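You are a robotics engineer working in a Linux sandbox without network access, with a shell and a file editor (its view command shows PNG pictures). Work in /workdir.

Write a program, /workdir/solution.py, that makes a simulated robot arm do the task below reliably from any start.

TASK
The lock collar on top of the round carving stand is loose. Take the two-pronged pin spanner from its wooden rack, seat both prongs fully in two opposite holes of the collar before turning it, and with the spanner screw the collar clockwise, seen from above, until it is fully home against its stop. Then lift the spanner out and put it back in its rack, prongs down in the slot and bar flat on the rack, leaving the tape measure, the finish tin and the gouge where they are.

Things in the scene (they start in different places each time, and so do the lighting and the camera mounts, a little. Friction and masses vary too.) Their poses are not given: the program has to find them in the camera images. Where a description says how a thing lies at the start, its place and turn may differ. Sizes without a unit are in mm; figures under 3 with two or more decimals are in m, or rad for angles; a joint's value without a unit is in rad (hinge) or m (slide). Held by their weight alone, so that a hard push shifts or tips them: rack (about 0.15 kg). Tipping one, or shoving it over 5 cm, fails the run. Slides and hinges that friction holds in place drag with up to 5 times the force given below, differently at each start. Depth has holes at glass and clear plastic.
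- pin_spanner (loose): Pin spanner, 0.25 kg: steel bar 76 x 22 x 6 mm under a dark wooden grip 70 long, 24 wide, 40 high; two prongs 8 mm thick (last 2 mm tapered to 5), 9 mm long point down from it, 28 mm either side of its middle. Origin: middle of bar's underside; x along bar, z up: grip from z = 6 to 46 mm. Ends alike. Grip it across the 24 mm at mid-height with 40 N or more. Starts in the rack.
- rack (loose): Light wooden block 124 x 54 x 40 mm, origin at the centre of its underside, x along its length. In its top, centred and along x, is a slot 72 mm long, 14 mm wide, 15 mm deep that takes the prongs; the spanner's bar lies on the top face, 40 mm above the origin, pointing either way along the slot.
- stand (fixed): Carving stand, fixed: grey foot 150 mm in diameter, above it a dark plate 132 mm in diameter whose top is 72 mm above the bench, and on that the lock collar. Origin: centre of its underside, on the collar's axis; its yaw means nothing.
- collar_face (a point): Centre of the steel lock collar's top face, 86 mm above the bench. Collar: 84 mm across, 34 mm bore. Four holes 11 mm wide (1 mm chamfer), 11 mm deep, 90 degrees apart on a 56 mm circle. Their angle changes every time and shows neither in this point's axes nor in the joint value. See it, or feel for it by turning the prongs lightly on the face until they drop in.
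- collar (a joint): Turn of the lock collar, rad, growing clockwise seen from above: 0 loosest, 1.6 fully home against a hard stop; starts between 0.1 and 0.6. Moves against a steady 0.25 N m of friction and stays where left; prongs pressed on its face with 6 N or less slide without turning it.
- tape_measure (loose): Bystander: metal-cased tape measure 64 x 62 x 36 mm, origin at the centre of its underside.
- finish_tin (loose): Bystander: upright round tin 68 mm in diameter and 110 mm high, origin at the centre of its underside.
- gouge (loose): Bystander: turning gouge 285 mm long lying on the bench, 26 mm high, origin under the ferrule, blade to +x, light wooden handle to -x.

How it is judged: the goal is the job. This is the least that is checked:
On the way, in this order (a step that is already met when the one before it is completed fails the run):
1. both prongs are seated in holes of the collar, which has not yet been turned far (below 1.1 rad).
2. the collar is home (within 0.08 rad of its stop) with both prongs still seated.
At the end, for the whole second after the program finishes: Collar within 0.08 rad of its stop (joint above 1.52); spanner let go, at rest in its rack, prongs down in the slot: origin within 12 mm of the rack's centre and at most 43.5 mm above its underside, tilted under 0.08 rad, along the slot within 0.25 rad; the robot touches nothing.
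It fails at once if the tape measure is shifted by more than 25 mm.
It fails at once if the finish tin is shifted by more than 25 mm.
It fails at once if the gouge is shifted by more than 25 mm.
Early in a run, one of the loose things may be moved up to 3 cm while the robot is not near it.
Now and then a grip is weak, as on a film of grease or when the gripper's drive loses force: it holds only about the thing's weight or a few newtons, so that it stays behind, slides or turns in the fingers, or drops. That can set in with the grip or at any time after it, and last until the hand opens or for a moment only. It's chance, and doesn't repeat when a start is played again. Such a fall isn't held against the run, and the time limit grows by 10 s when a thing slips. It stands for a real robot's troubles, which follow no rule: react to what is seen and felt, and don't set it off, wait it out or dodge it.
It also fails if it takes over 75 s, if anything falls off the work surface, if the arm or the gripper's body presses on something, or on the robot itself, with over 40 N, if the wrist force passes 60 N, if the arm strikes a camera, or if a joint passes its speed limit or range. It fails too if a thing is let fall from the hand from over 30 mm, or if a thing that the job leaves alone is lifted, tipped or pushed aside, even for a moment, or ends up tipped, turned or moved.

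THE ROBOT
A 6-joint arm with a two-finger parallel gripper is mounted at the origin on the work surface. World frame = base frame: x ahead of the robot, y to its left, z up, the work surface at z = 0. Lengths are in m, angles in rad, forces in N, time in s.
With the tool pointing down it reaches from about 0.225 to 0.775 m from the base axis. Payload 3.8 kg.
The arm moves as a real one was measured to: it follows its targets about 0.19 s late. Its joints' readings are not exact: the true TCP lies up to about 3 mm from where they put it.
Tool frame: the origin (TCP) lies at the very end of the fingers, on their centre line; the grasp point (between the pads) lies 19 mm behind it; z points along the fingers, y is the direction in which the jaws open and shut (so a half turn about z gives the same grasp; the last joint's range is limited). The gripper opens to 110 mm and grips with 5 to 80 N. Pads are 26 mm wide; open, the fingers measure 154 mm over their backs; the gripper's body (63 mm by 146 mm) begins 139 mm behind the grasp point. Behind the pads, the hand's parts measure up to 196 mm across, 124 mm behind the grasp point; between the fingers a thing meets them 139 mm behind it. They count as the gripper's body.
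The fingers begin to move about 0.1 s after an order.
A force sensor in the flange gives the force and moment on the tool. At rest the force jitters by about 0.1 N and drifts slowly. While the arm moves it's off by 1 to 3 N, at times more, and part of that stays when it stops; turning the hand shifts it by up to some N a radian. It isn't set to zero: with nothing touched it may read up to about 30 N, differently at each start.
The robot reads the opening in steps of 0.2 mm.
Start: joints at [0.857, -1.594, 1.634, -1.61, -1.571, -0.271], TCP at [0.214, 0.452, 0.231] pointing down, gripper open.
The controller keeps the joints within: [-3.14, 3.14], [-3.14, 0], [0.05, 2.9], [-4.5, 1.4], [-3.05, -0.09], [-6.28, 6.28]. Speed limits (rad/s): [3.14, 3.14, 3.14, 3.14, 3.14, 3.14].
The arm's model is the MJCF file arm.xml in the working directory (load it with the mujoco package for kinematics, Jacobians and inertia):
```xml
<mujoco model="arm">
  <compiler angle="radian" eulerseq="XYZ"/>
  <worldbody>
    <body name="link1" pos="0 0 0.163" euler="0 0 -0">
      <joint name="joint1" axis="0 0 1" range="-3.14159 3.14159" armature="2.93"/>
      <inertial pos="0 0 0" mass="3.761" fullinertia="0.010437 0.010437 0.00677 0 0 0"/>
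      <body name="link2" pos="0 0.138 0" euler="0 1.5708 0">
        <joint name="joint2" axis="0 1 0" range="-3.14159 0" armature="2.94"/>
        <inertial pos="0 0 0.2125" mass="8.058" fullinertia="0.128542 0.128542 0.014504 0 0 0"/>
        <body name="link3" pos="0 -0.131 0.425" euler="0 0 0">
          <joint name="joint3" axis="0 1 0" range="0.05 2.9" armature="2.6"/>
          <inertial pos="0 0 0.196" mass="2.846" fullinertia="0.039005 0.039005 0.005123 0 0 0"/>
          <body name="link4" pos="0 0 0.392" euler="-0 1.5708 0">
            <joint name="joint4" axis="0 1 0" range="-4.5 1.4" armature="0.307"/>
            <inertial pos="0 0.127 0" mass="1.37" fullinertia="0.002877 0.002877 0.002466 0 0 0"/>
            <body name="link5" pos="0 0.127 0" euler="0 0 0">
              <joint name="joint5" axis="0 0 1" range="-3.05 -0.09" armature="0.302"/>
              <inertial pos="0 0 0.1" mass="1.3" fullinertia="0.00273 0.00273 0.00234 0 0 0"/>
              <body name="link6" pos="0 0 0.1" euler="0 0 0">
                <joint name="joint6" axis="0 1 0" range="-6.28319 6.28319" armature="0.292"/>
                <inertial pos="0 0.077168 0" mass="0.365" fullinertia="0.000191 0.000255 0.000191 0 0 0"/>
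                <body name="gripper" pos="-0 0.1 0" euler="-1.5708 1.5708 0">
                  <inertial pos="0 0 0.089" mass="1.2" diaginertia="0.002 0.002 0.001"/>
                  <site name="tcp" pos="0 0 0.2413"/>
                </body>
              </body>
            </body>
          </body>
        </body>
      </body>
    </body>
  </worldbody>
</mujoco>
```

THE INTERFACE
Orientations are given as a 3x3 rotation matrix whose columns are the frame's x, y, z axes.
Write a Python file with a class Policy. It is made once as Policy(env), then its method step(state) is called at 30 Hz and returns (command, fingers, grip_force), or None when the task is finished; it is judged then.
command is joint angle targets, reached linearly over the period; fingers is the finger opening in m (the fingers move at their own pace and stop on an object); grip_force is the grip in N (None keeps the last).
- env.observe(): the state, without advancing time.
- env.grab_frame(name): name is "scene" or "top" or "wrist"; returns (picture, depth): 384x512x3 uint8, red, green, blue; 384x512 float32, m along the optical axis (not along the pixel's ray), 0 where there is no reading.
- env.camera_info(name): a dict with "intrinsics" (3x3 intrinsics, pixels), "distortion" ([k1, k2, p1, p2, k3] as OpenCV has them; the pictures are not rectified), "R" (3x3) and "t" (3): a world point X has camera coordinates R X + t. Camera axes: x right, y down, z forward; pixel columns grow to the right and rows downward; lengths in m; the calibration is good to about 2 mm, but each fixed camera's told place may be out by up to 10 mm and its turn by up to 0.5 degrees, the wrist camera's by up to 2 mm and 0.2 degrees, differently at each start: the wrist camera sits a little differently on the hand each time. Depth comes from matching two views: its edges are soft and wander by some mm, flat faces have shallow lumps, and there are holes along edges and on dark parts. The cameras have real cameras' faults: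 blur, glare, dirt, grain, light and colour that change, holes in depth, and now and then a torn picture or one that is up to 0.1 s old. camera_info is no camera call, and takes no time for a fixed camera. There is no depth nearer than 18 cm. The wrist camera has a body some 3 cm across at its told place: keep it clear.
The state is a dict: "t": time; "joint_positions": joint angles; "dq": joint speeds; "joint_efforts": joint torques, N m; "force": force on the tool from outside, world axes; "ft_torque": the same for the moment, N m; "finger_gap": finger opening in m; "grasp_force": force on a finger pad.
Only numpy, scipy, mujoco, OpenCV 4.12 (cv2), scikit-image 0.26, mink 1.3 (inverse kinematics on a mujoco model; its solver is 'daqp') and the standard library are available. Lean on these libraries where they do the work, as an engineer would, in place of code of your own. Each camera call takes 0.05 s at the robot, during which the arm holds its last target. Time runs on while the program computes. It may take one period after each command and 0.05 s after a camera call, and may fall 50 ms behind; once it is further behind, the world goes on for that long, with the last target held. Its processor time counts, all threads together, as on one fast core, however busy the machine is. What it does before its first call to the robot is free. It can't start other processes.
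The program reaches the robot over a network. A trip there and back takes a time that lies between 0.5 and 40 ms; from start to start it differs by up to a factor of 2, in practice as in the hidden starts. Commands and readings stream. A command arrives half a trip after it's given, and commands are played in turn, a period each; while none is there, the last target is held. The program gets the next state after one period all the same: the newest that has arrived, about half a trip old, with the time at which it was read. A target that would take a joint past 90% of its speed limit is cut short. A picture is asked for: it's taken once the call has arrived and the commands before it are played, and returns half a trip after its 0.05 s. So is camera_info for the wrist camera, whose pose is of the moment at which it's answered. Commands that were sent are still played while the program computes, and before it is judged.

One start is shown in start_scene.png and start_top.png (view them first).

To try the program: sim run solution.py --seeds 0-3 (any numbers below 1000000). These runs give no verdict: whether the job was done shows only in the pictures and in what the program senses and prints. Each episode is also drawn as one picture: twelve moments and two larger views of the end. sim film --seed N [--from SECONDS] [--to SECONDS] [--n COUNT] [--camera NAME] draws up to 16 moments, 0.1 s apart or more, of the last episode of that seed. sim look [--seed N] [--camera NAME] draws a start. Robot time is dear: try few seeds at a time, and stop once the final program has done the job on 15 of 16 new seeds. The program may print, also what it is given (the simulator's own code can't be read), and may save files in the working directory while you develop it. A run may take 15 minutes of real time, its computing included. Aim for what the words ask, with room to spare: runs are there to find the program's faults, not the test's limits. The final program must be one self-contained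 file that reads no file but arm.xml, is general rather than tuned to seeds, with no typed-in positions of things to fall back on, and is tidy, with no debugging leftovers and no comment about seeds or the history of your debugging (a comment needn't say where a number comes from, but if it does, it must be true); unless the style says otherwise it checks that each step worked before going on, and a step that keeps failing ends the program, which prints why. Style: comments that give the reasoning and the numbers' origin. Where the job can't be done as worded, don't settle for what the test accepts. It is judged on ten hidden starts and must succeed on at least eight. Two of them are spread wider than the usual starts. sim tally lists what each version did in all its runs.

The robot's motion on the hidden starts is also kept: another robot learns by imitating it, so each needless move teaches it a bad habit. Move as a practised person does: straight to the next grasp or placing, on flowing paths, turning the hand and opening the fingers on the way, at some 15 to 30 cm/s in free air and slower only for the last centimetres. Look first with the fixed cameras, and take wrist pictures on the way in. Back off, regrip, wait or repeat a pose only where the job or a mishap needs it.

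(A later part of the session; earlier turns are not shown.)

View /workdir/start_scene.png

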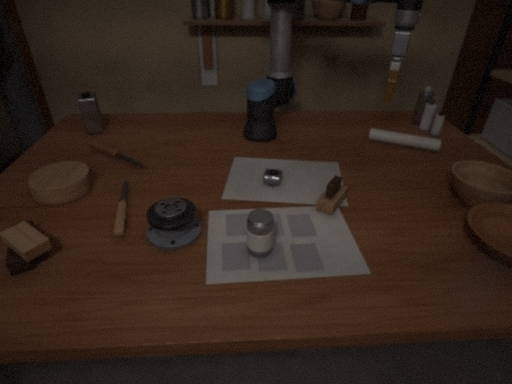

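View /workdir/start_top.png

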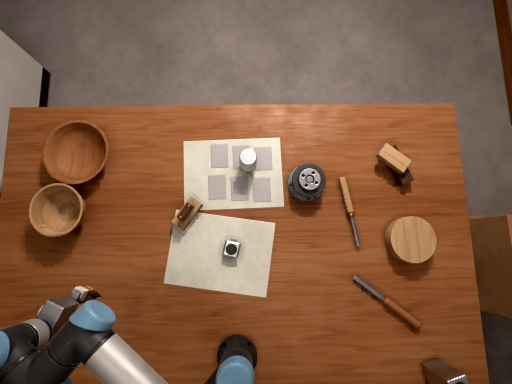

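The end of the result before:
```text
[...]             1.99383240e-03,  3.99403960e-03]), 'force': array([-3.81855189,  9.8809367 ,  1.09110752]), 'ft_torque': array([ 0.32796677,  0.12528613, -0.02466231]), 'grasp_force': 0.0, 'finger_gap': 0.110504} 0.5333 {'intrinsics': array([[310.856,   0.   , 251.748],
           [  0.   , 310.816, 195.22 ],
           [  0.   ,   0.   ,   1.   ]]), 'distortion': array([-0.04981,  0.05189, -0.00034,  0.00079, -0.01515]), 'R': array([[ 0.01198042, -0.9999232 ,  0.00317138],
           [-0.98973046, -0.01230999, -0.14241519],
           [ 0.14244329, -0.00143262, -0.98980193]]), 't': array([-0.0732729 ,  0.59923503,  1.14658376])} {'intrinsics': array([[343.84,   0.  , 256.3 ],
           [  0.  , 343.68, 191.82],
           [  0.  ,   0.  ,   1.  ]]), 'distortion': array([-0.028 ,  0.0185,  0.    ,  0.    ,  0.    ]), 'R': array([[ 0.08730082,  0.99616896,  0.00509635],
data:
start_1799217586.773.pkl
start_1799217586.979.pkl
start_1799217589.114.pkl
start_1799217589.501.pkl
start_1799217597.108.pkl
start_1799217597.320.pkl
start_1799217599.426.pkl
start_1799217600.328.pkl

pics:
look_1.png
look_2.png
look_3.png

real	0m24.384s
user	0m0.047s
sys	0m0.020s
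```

```bash
cd /workdir; cat > dev/v1.py <<'E'
import numpy as np, pickle, glob, cv2
def cloud(dep,info):
    K=info['intrinsics'];h,w=dep.shape
    u,v=np.meshgrid(np.arange(w),np.arange(h))
    n=cv2.undistortPoints(np.stack([u,v],-1).reshape(-1,1,2).astype(float),K,info['distortion']).reshape(h,w,2)
    P=np.dstack([n*dep[...,None],dep])
    return (P-info['t'])@info['R']
if __name__=='__main__':
  rows=[]
  for f in sorted(glob.glob('data/start*'))[:4]:
    d=pickle.load(open(f,'rb'))
    row=[]
    for n in ['top','scene']:
        im,dep=d[n][0]; P=cloud(dep,d[n+'_info'])
        z=cv2.applyColorMap(np.clip((P[...,2]+.02)/.14*255,0,255).astype(np.uint8),cv2.COLORMAP_TURBO); z[dep==0]=0
        sl=(slice(110,310),slice(130,380))
        row+=[cv2.resize(x[sl],None,fx=2,fy=2,interpolation=cv2.INTER_NEAREST) for x in (im[...,::-1],z)]
    rows.append(np.hstack(row))
  cv2.imwrite('pics/a.png',np.vstack(rows))
E
python dev/v1.py
```

View /workdir/pics/a.png

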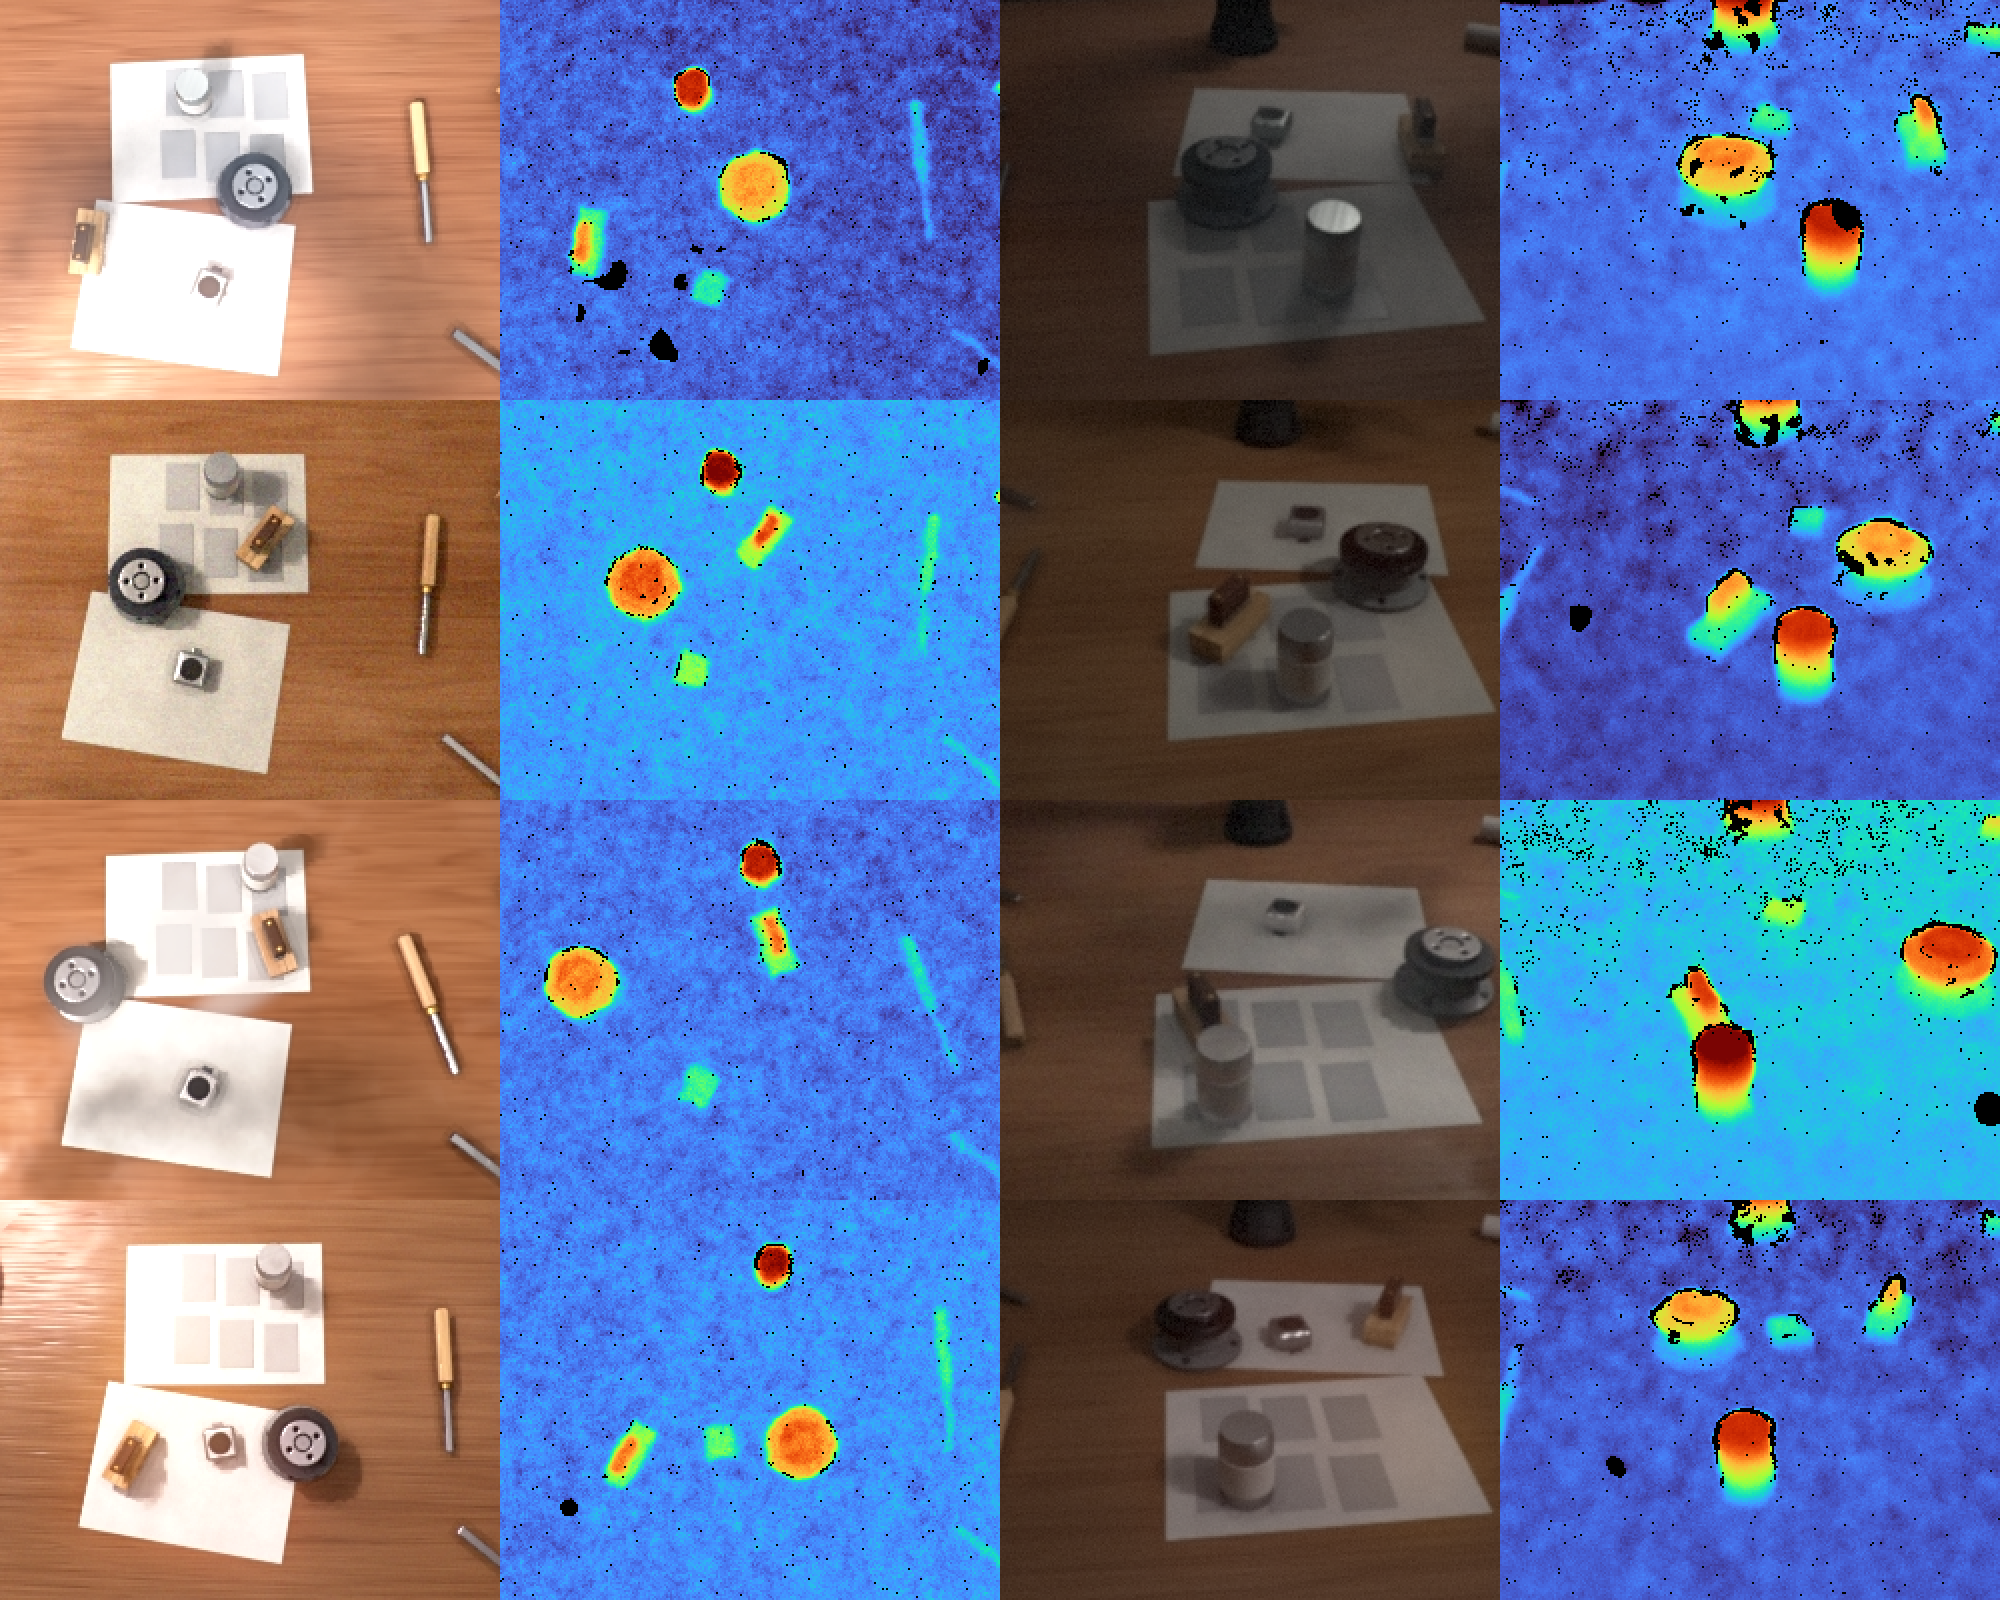

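```bash
cd /workdir; cat > dev/base.py <<'E'
import numpy as np, cv2, mujoco, mink
from scipy.spatial.transform import Rotation
DT=1/30
class Arm:
    def __init__(s):
        s.model=mujoco.MjModel.from_xml_path('/workdir/arm.xml')
        s.conf=mink.Configuration(s.model)
        s.task=mink.FrameTask('tcp','site',position_cost=1.,orientation_cost=1.)
    def fk(s,q):
        s.conf.update(np.asarray(q,float))
        T=s.conf.get_transform_frame_to_world('tcp','site')
        return T.translation().copy(),T.rotation().as_matrix()
    def ik(s,p,R,q):
        s.conf.update(np.asarray(q,float))
        s.task.set_target(mink.SE3.from_rotation_and_translation(mink.SO3.from_matrix(R),p))
        for _ in range(3):
            s.conf.integrate_inplace(mink.solve_ik(s.conf,[s.task],1.,'daqp',1e-9),1.)
        return s.conf.q
def down(yaw):
    c,s=np.cos(yaw),np.sin(yaw)
    return np.array([[c,s,0],[s,-c,0],[0,0,-1.]])
def rays(info):
    u,v=np.meshgrid(np.arange(512.),np.arange(384.))
    n=cv2.undistortPoints(np.stack([u,v],-1).reshape(-1,1,2),info['intrinsics'],info['distortion']).reshape(384,512,2)
    return np.dstack([n,np.ones((384,512))])
CELL=.004
X0,X1,Y0,Y1=0.05,.85,-.8,.8
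def heightmap(dep,info):
    P=((rays(info)*dep[...,None])[dep>0]-info['t'])@info['R']
    P=P[(P[:,0]>X0)&(P[:,0]<X1)&(P[:,1]>Y0)&(P[:,1]<Y1)]
    A=np.c_[P[:,:2],np.ones(len(P))]; c=np.zeros(3)
    for tol in (.04,.015,.008):
        m=np.abs(P[:,2]-A@c)<tol; m[1::2]=False
        c=np.linalg.lstsq(A[m],P[m,2],rcond=None)[0]
    h=P[:,2]-A@c
    H=np.full((round((X1-X0)/CELL),round((Y1-Y0)/CELL)),-1.,np.float32)
    np.maximum.at(H,(((P[:,0]-X0)/CELL).astype(int),((P[:,1]-Y0)/CELL).astype(int)),h)
    return H,c
def match(H,T,W):
    v=(H>-.5).astype(np.float32); Hh=np.clip(H,0,.15)*v
    f=lambda a,k: cv2.filter2D(a,-1,k.astype(np.float32),borderType=cv2.BORDER_CONSTANT)
    n=f(v,W); e=f(Hh*Hh,W)-2*f(Hh,W*T)+f(v,W*T*T)
    r=np.sqrt(np.maximum(e,0)/np.maximum(n,1)); r[n<.45*W.sum()]=1
    return r
g=np.arange(-22,23)*CELL; GX,GY=np.meshgrid(g,g,indexing='ij')
def coarse(H):
    r=np.hypot(GX,GY); bl=lambda T: cv2.GaussianBlur(T.astype(np.float32),(0,0),1.2)
    T=bl(np.where(r<.042,.086,np.where(r<.066,.072,0)))
    e=match(H,T,(r<.088)*1.); i=np.unravel_index(e.argmin(),e.shape)
    xy=lambda i:np.array([X0+(i[0]+.5)*CELL,Y0+(i[1]+.5)*CELL])
    e2=e.copy(); cv2.circle(e2,(int(i[1]),int(i[0])),20,1,-1)
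    stand=(xy(i),e.min(),e2.min())
    best=[];E=None
    for a in np.arange(24)*np.pi/24:
        u=abs(GX*np.cos(a)+GY*np.sin(a));w=abs(-GX*np.sin(a)+GY*np.cos(a))
        T=bl(np.where((u<.035)&(w<.012),.086,np.where((u<.062)&(w<.027),.04,0)))
        e=match(H,T,((u<.078)&(w<.043))*1.); i=np.unravel_index(e.argmin(),e.shape)
        best.append((e.min(),a,i)); E=e if E is None else np.minimum(E,e)
    s,a,i=min(best); cv2.circle(E,(int(i[1]),int(i[0])),20,1,-1)
    return stand,(xy(i),a,s,E.min())
E
cat > dev/t1.py <<'E'
import sys; sys.path.insert(0,'/workdir/dev')
from base import *
import glob,pickle,time
np.set_printoptions(precision=4,suppress=True)
arm=Arm()
for f in sorted(glob.glob('data/start*')):
    d=pickle.load(open(f,'rb'))
    for n in ['top','scene']:
        t=time.time();H,c=heightmap(d[n][0][1],d[n+'_info']); print(n,c,coarse(H),time.time()-t)
p,R=arm.fk(d['state']['joint_positions']); i=d['wrist_info']
print(p,R, R.T@(-i['R'].T@i['t']-p), R.T@i['R'].T)
for n in ['top','scene']: print(-d[n+'_info']['R'].T@d[n+'_info']['t'])
t=time.time(); q=arm.ik(p+.01,R,d['state']['joint_positions']); print(time.time()-t, arm.fk(q)[0]-p)
E
python dev/t1.py
```

```text
top [-0.0029  0.0069 -0.0028] ((array([ 0.56 , -0.066]), np.float32(0.007778647), np.float32(0.02390248)), (array([0.46 , 0.258]), np.float64(3.010692959690218), np.float32(0.008519057), np.float32(0.023420317))) 2.987614393234253
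scene [ 0.0007  0.003  -0.001 ] ((array([ 0.576, -0.082]), np.float32(0.015143401), np.float32(0.024697427)), (array([0.48 , 0.238]), np.float64(3.010692959690218), np.float32(0.011805137), np.float32(0.019035945))) 2.9499568939208984
top [0.0034 0.0016 0.0073] ((array([0.572, 0.13 ]), np.float32(0.007927688), np.float32(0.022286167)), (array([ 0.672, -0.102]), np.float64(2.4870941840919194), np.float32(0.0066159633), np.float32(0.021697998))) 2.836191415786743
scene [-0.0006  0.0074 -0.0059] ((array([0.556, 0.138]), np.float32(0.013937187), np.float32(0.025217762)), (array([ 0.66 , -0.098]), np.float64(2.4870941840919194), np.float32(0.01192524), np.float32(0.016827201))) 2.6000490188598633
top [-0.001   0.002   0.0017] ((array([0.58 , 0.242]), np.float32(0.008803051), np.float32(0.026008042)), (array([ 0.66 , -0.122]), np.float64(0.2617993877991494), np.float32(0.00813463), np.float32(0.021462623))) 2.635063409805298
scene [-0.007   0.006   0.0198] ((array([0.576, 0.238]), np.float32(0.013734), np.float32(0.027056422)), (array([ 0.652, -0.122]), np.float64(0.2617993877991494), np.float32(0.013625477), np.float32(0.015552637))) 2.784562110900879
top [-0.0005 -0.0049  0.0051] ((array([ 0.444, -0.15 ]), np.float32(0.0073625715), np.float32(0.024891341)), (array([0.412, 0.178]), np.float64(2.6179938779914944), np.float32(0.007170942), np.float32(0.022575837))) 2.9840750694274902
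scene [ 0.0025 -0.0028 -0.0072] ((array([ 0.44 , -0.146]), np.float32(0.013660336), np.float32(0.024535272)), (array([0.412, 0.182]), np.float64(2.6179938779914944), np.float32(0.00937932), np.float32(0.015689714))) 3.116152048110962
top [-0.0002  0.0009 -0.0041] ((array([ 0.432, -0.222]), np.float32(0.008271676), np.float32(0.023211766)), (array([0.48 , 0.202]), np.float64(2.4870941840919194), np.float32(0.008112664), np.float32(0.022253765))) 3.1036369800567627
scene [-0.0044 -0.0048  0.006 ] ((array([ 0.436, -0.23 ]), np.float32(0.01661953), np.float32(0.026482552)), (array([0.48 , 0.194]), np.float64(2.4870941840919194), np.float32(0.011303196), np.float32(0.01881808))) 3.1326839923858643
top [-0.001   0.0028 -0.0128] ((array([0.556, 0.278]), np.float32(0.009603527), np.float32(0.025099602)), (array([ 0.608, -0.07 ]), np.float64(2.748893571891069), np.float32(0.006769455), np.float32(0.022069361))) 3.5142295360565186
scene [-0.0061 -0.0013  0.0126] ((array([0.552, 0.27 ]), np.float32(0.013459273), np.float32(0.026467102)), (array([ 0.604, -0.078]), np.float64(2.6179938779914944), np.float32(0.009345357), np.float32(0.01770224))) 3.4061756134033203
top [ 0.0021 -0.0042  0.0044] ((array([0.552, 0.166]), np.float32(0.007085364), np.float32(0.025009146)), (array([ 0.572, -0.178]), np.float64(2.8797932657906435), np.float32(0.006229155), np.float32(0.022193627))) 3.131438732147217
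scene [0.0037 0.0026 0.0007] ((array([0.56 , 0.162]), np.float32(0.013652577), np.float32(0.024927065)), (array([ 0.58 , -0.178]), np.float64(2.8797932657906435), np.float32(0.0093595395), np.float32(0.017389765))) 3.0024139881134033
top [ 0.0073 -0.0002  0.0026] ((array([ 0.584, -0.206]), np.float32(0.0073174573), np.float32(0.024095764)), (array([0.516, 0.09 ]), np.float64(0.5235987755982988), np.float32(0.006784604), np.float32(0.022248948))) 3.1972925662994385
scene [-0.0049  0.002   0.0081] ((array([ 0.58 , -0.198]), np.float32(0.015016292), np.float32(0.026150184)), (array([0.512, 0.098]), np.float64(0.5235987755982988), np.float32(0.010041207), np.float32(0.01936431))) 3.2095298767089844
[0.2142 0.4518 0.2311] [[-0.4285 -0.9036  0.    ]
 [-0.9036  0.4285  0.    ]
 [-0.     -0.     -1.    ]] [-0.0767  0.0212 -0.2198] [[ 0.0009  0.9726  0.2323]
 [-1.      0.0008  0.0003]
 [ 0.0001 -0.2323  0.9726]]
[ 0.3898 -0.0602  1.2099]
[ 1.371  -0.1226  0.6094]
0.0044057369232177734 [0.01 0.01 0.01]
```

```bash
cd /workdir; cat > dev/explore.py <<'E'
import sys; sys.path.insert(0,'/workdir/dev')
from base import *
import pickle,time
class Policy:
    def __init__(s,env):
        s.env=env; s.arm=Arm(); s.gen=None; s.log=[]; s.pics=[]
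    def step(s,st):
        s.st=st
        if s.gen is None: s.gen=s.run()
        r=next(s.gen,None)
        if r is None:
            pickle.dump((s.log,s.pics),open(f'/workdir/data/ex_{time.time():.2f}.pkl','wb')); return None
        s.log.append((st,r)); return r
    def move(s,p,yaw,T):
        p0,y0=s.p,s.yaw; p=np.array(p); n=int(T/DT)
        for k in range(1,n+1):
            u=k/n; u=u**3*(10-15*u+6*u*u)
            s.p=p0+(p-p0)*u; s.yaw=y0+(yaw-y0)*u
            s.q=s.arm.ik(s.p,down(s.yaw),s.q); yield s.q,s.f,s.g
    def wait(s,T):
        for _ in range(int(T/DT)): yield s.q,s.f,s.g
    def pic(s,tag,wait=.5):
        yield from s.wait(wait)
        t0=s.env.observe()['t']
        fr=s.env.grab_frame('wrist'); st=s.env.observe(); s.pics.append((tag,fr,s.env.camera_info('wrist'),st,t0))
    def run(s):
        H,_=heightmap(s.env.grab_frame('top')[1],s.env.camera_info('top'))
        (c,*_),(r,a,*_)=coarse(H)
        s.q=s.st['joint_positions']; s.p,R=s.arm.fk(s.q); s.yaw=np.arctan2(R[1,0],R[0,0]); s.f=.06; s.g=60
        a=s.yaw+(a-s.yaw+np.pi/2)%np.pi-np.pi/2
        print(c,r,a)
        yield from s.move([*c,.2],a,2.5); yield from s.pic('c20')
        yield from s.move([*c,.14],a,.8); yield from s.pic('c14')
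        yield from s.move([*r,.2],a,2); yield from s.pic('r20')
        yield from s.move([*r,.15],a,.7); yield from s.pic('r15')
        yield from s.move([*r,.11],a,.7); yield from s.pic('r11')
        _,(im,dep),info,_,_=s.pics[-1]
        P=((rays(info)*dep[...,None])[dep>0]-info['t'])@info['R']
        m=(np.linalg.norm(P[:,:2]-r,axis=1)<.06)&(P[:,2]>.076)&(P[:,2]<.095)
        (cx,cy),(w,h),an=cv2.minAreaRect(P[m,:2].astype(np.float32)*1000)
        an=np.radians(an)+(np.pi/2 if h>w else 0); a=a+(an-a+np.pi/2)%np.pi-np.pi/2; r=np.array([cx,cy])/1000
        print(r,a,w,h)
        yield from s.move([*r,.11],a,.5)
        yield from s.move([*r,.047],a,1); yield from s.pic('r047')
        s.f=0; yield from s.pic('grasp',1)
        yield from s.move([*r,.16],a,1); yield from s.pic('held')
        x=down(a)[:2,0]
        yield from s.move([*(c+.07*x),.16],a,2); yield from s.pic('h_off')
        yield from s.move([*c,.16],a,1); yield from s.pic('h16')
        yield from s.move([*c,.125],a,.7); yield from s.pic('h125')
        yield from s.move([*c,.16],a,.7)
        yield from s.move([*r,.16],a,2)
        yield from s.move([*r,.06],a,1)
        yield from s.wait(.4); f0=s.st['force'][2]
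        while s.st['force'][2]-f0<8 and s.p[2]>.04:
            s.p=s.p-[0,0,.0002]; s.q=s.arm.ik(s.p,down(s.yaw),s.q); yield s.q,s.f,s.g
        yield from s.wait(.6)
        s.f=.06; yield from s.wait(.6)
        yield from s.move([*r,.12],a,1)
E
time sim run dev/explore.py --seeds 0-1; ls pics data
```

```text
seed 0: stopped at 11.92 s: the force at the wrist passed 60 N (11.92 s, 0.72 s of it while the program computed)
  peaks (forces smoothed over 0.04 s; joint_speed as a share of its limit): {'wrist_N': 62.5, 'joint_speed': 0.17}
  printed:
    [0.58  0.242] [ 0.66  -0.122] -2.8797932657906435
    [ 0.66126813 -0.14283481] -2.7658579413243873 71.51899719238281 70.55313873291016
seed 1: ran (30.92 s, 0.68 s of it while the program computed)
  peaks (forces smoothed over 0.04 s; joint_speed as a share of its limit): {'wrist_N': 20.76, 'joint_speed': 0.67}
  printed:
    [ 0.56  -0.066] [0.46  0.258] -3.272492347489368
    [0.45830972 0.25593558] -4.010888913440226 62.15137481689453 84.97493743896484
seed 0 drawn, picture: /workdir/pics/film_10_0.png
seed 1 drawn, picture: /workdir/pics/film_10_1.png
2 run
data:
ex_1799217861.85.pkl
start_1799217586.773.pkl
start_1799217586.979.pkl
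start_1799217589.114.pkl
start_1799217589.501.pkl
start_1799217597.108.pkl
start_1799217597.320.pkl
start_1799217599.426.pkl
start_1799217600.328.pkl

pics:
a.png
film_10_0.png
film_10_1.png
look_1.png
look_2.png
look_3.png

real	1m14.559s
user	0m0.069s
sys	0m0.029s
```

```bash
cd /workdir; cat > dev/v2.py <<'E'
import sys; sys.path.insert(0,'/workdir/dev')
from base import *
import glob,pickle
log,pics=pickle.load(open(sorted(glob.glob('data/ex_*'))[-1],'rb'))
T=[]
for tag,(im,dep),info,st,t0 in pics:
    P=((rays(info)*dep[...,None])-info['t'])@info['R']
    z=cv2.applyColorMap(np.clip((P[...,2]+.02)/.16*255,0,255).astype(np.uint8),cv2.COLORMAP_TURBO); z[dep==0]=0
    im=im[...,::-1].copy(); cv2.putText(im,tag,(5,20),0,.7,(0,255,0),2)
    T.append(np.hstack([im,z])); print(tag,t0,st['t'],st['finger_gap'],st['grasp_force'])
T+= [T[0]*0]*(12-len(T))
cv2.imwrite('pics/a.png',np.vstack([np.hstack(T[i:i+2]) for i in range(0,6,2)]))
cv2.imwrite('pics/b.png',np.vstack([np.hstack(T[i:i+2]) for i in range(6,12,2)]))
E
python dev/v2.py
```

View /workdir/pics/a.png

View /workdir/pics/b.png

View /workdir/pics/film_10_1.png

```text
c20 3.75 3.8333 0.06004 0.0
c14 5.1583 5.2417 0.06004 0.0
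r20 7.7667 7.85 0.06004 0.0
r15 9.075 9.15 0.06004 0.0
r11 10.3833 10.4667 0.06004 0.0
r047 12.5 12.5833 0.06004 0.0
grasp 13.6083 13.6917 0.021888 59.898763673095345
held 15.2167 15.3 0.021888 59.8987164206892
h_off 17.825 17.9083 0.021888 59.898842641073315
h16 19.4333 19.5083 0.021888 59.89873774098214
h125 20.7417 20.825 0.021888 59.89873778815763
```

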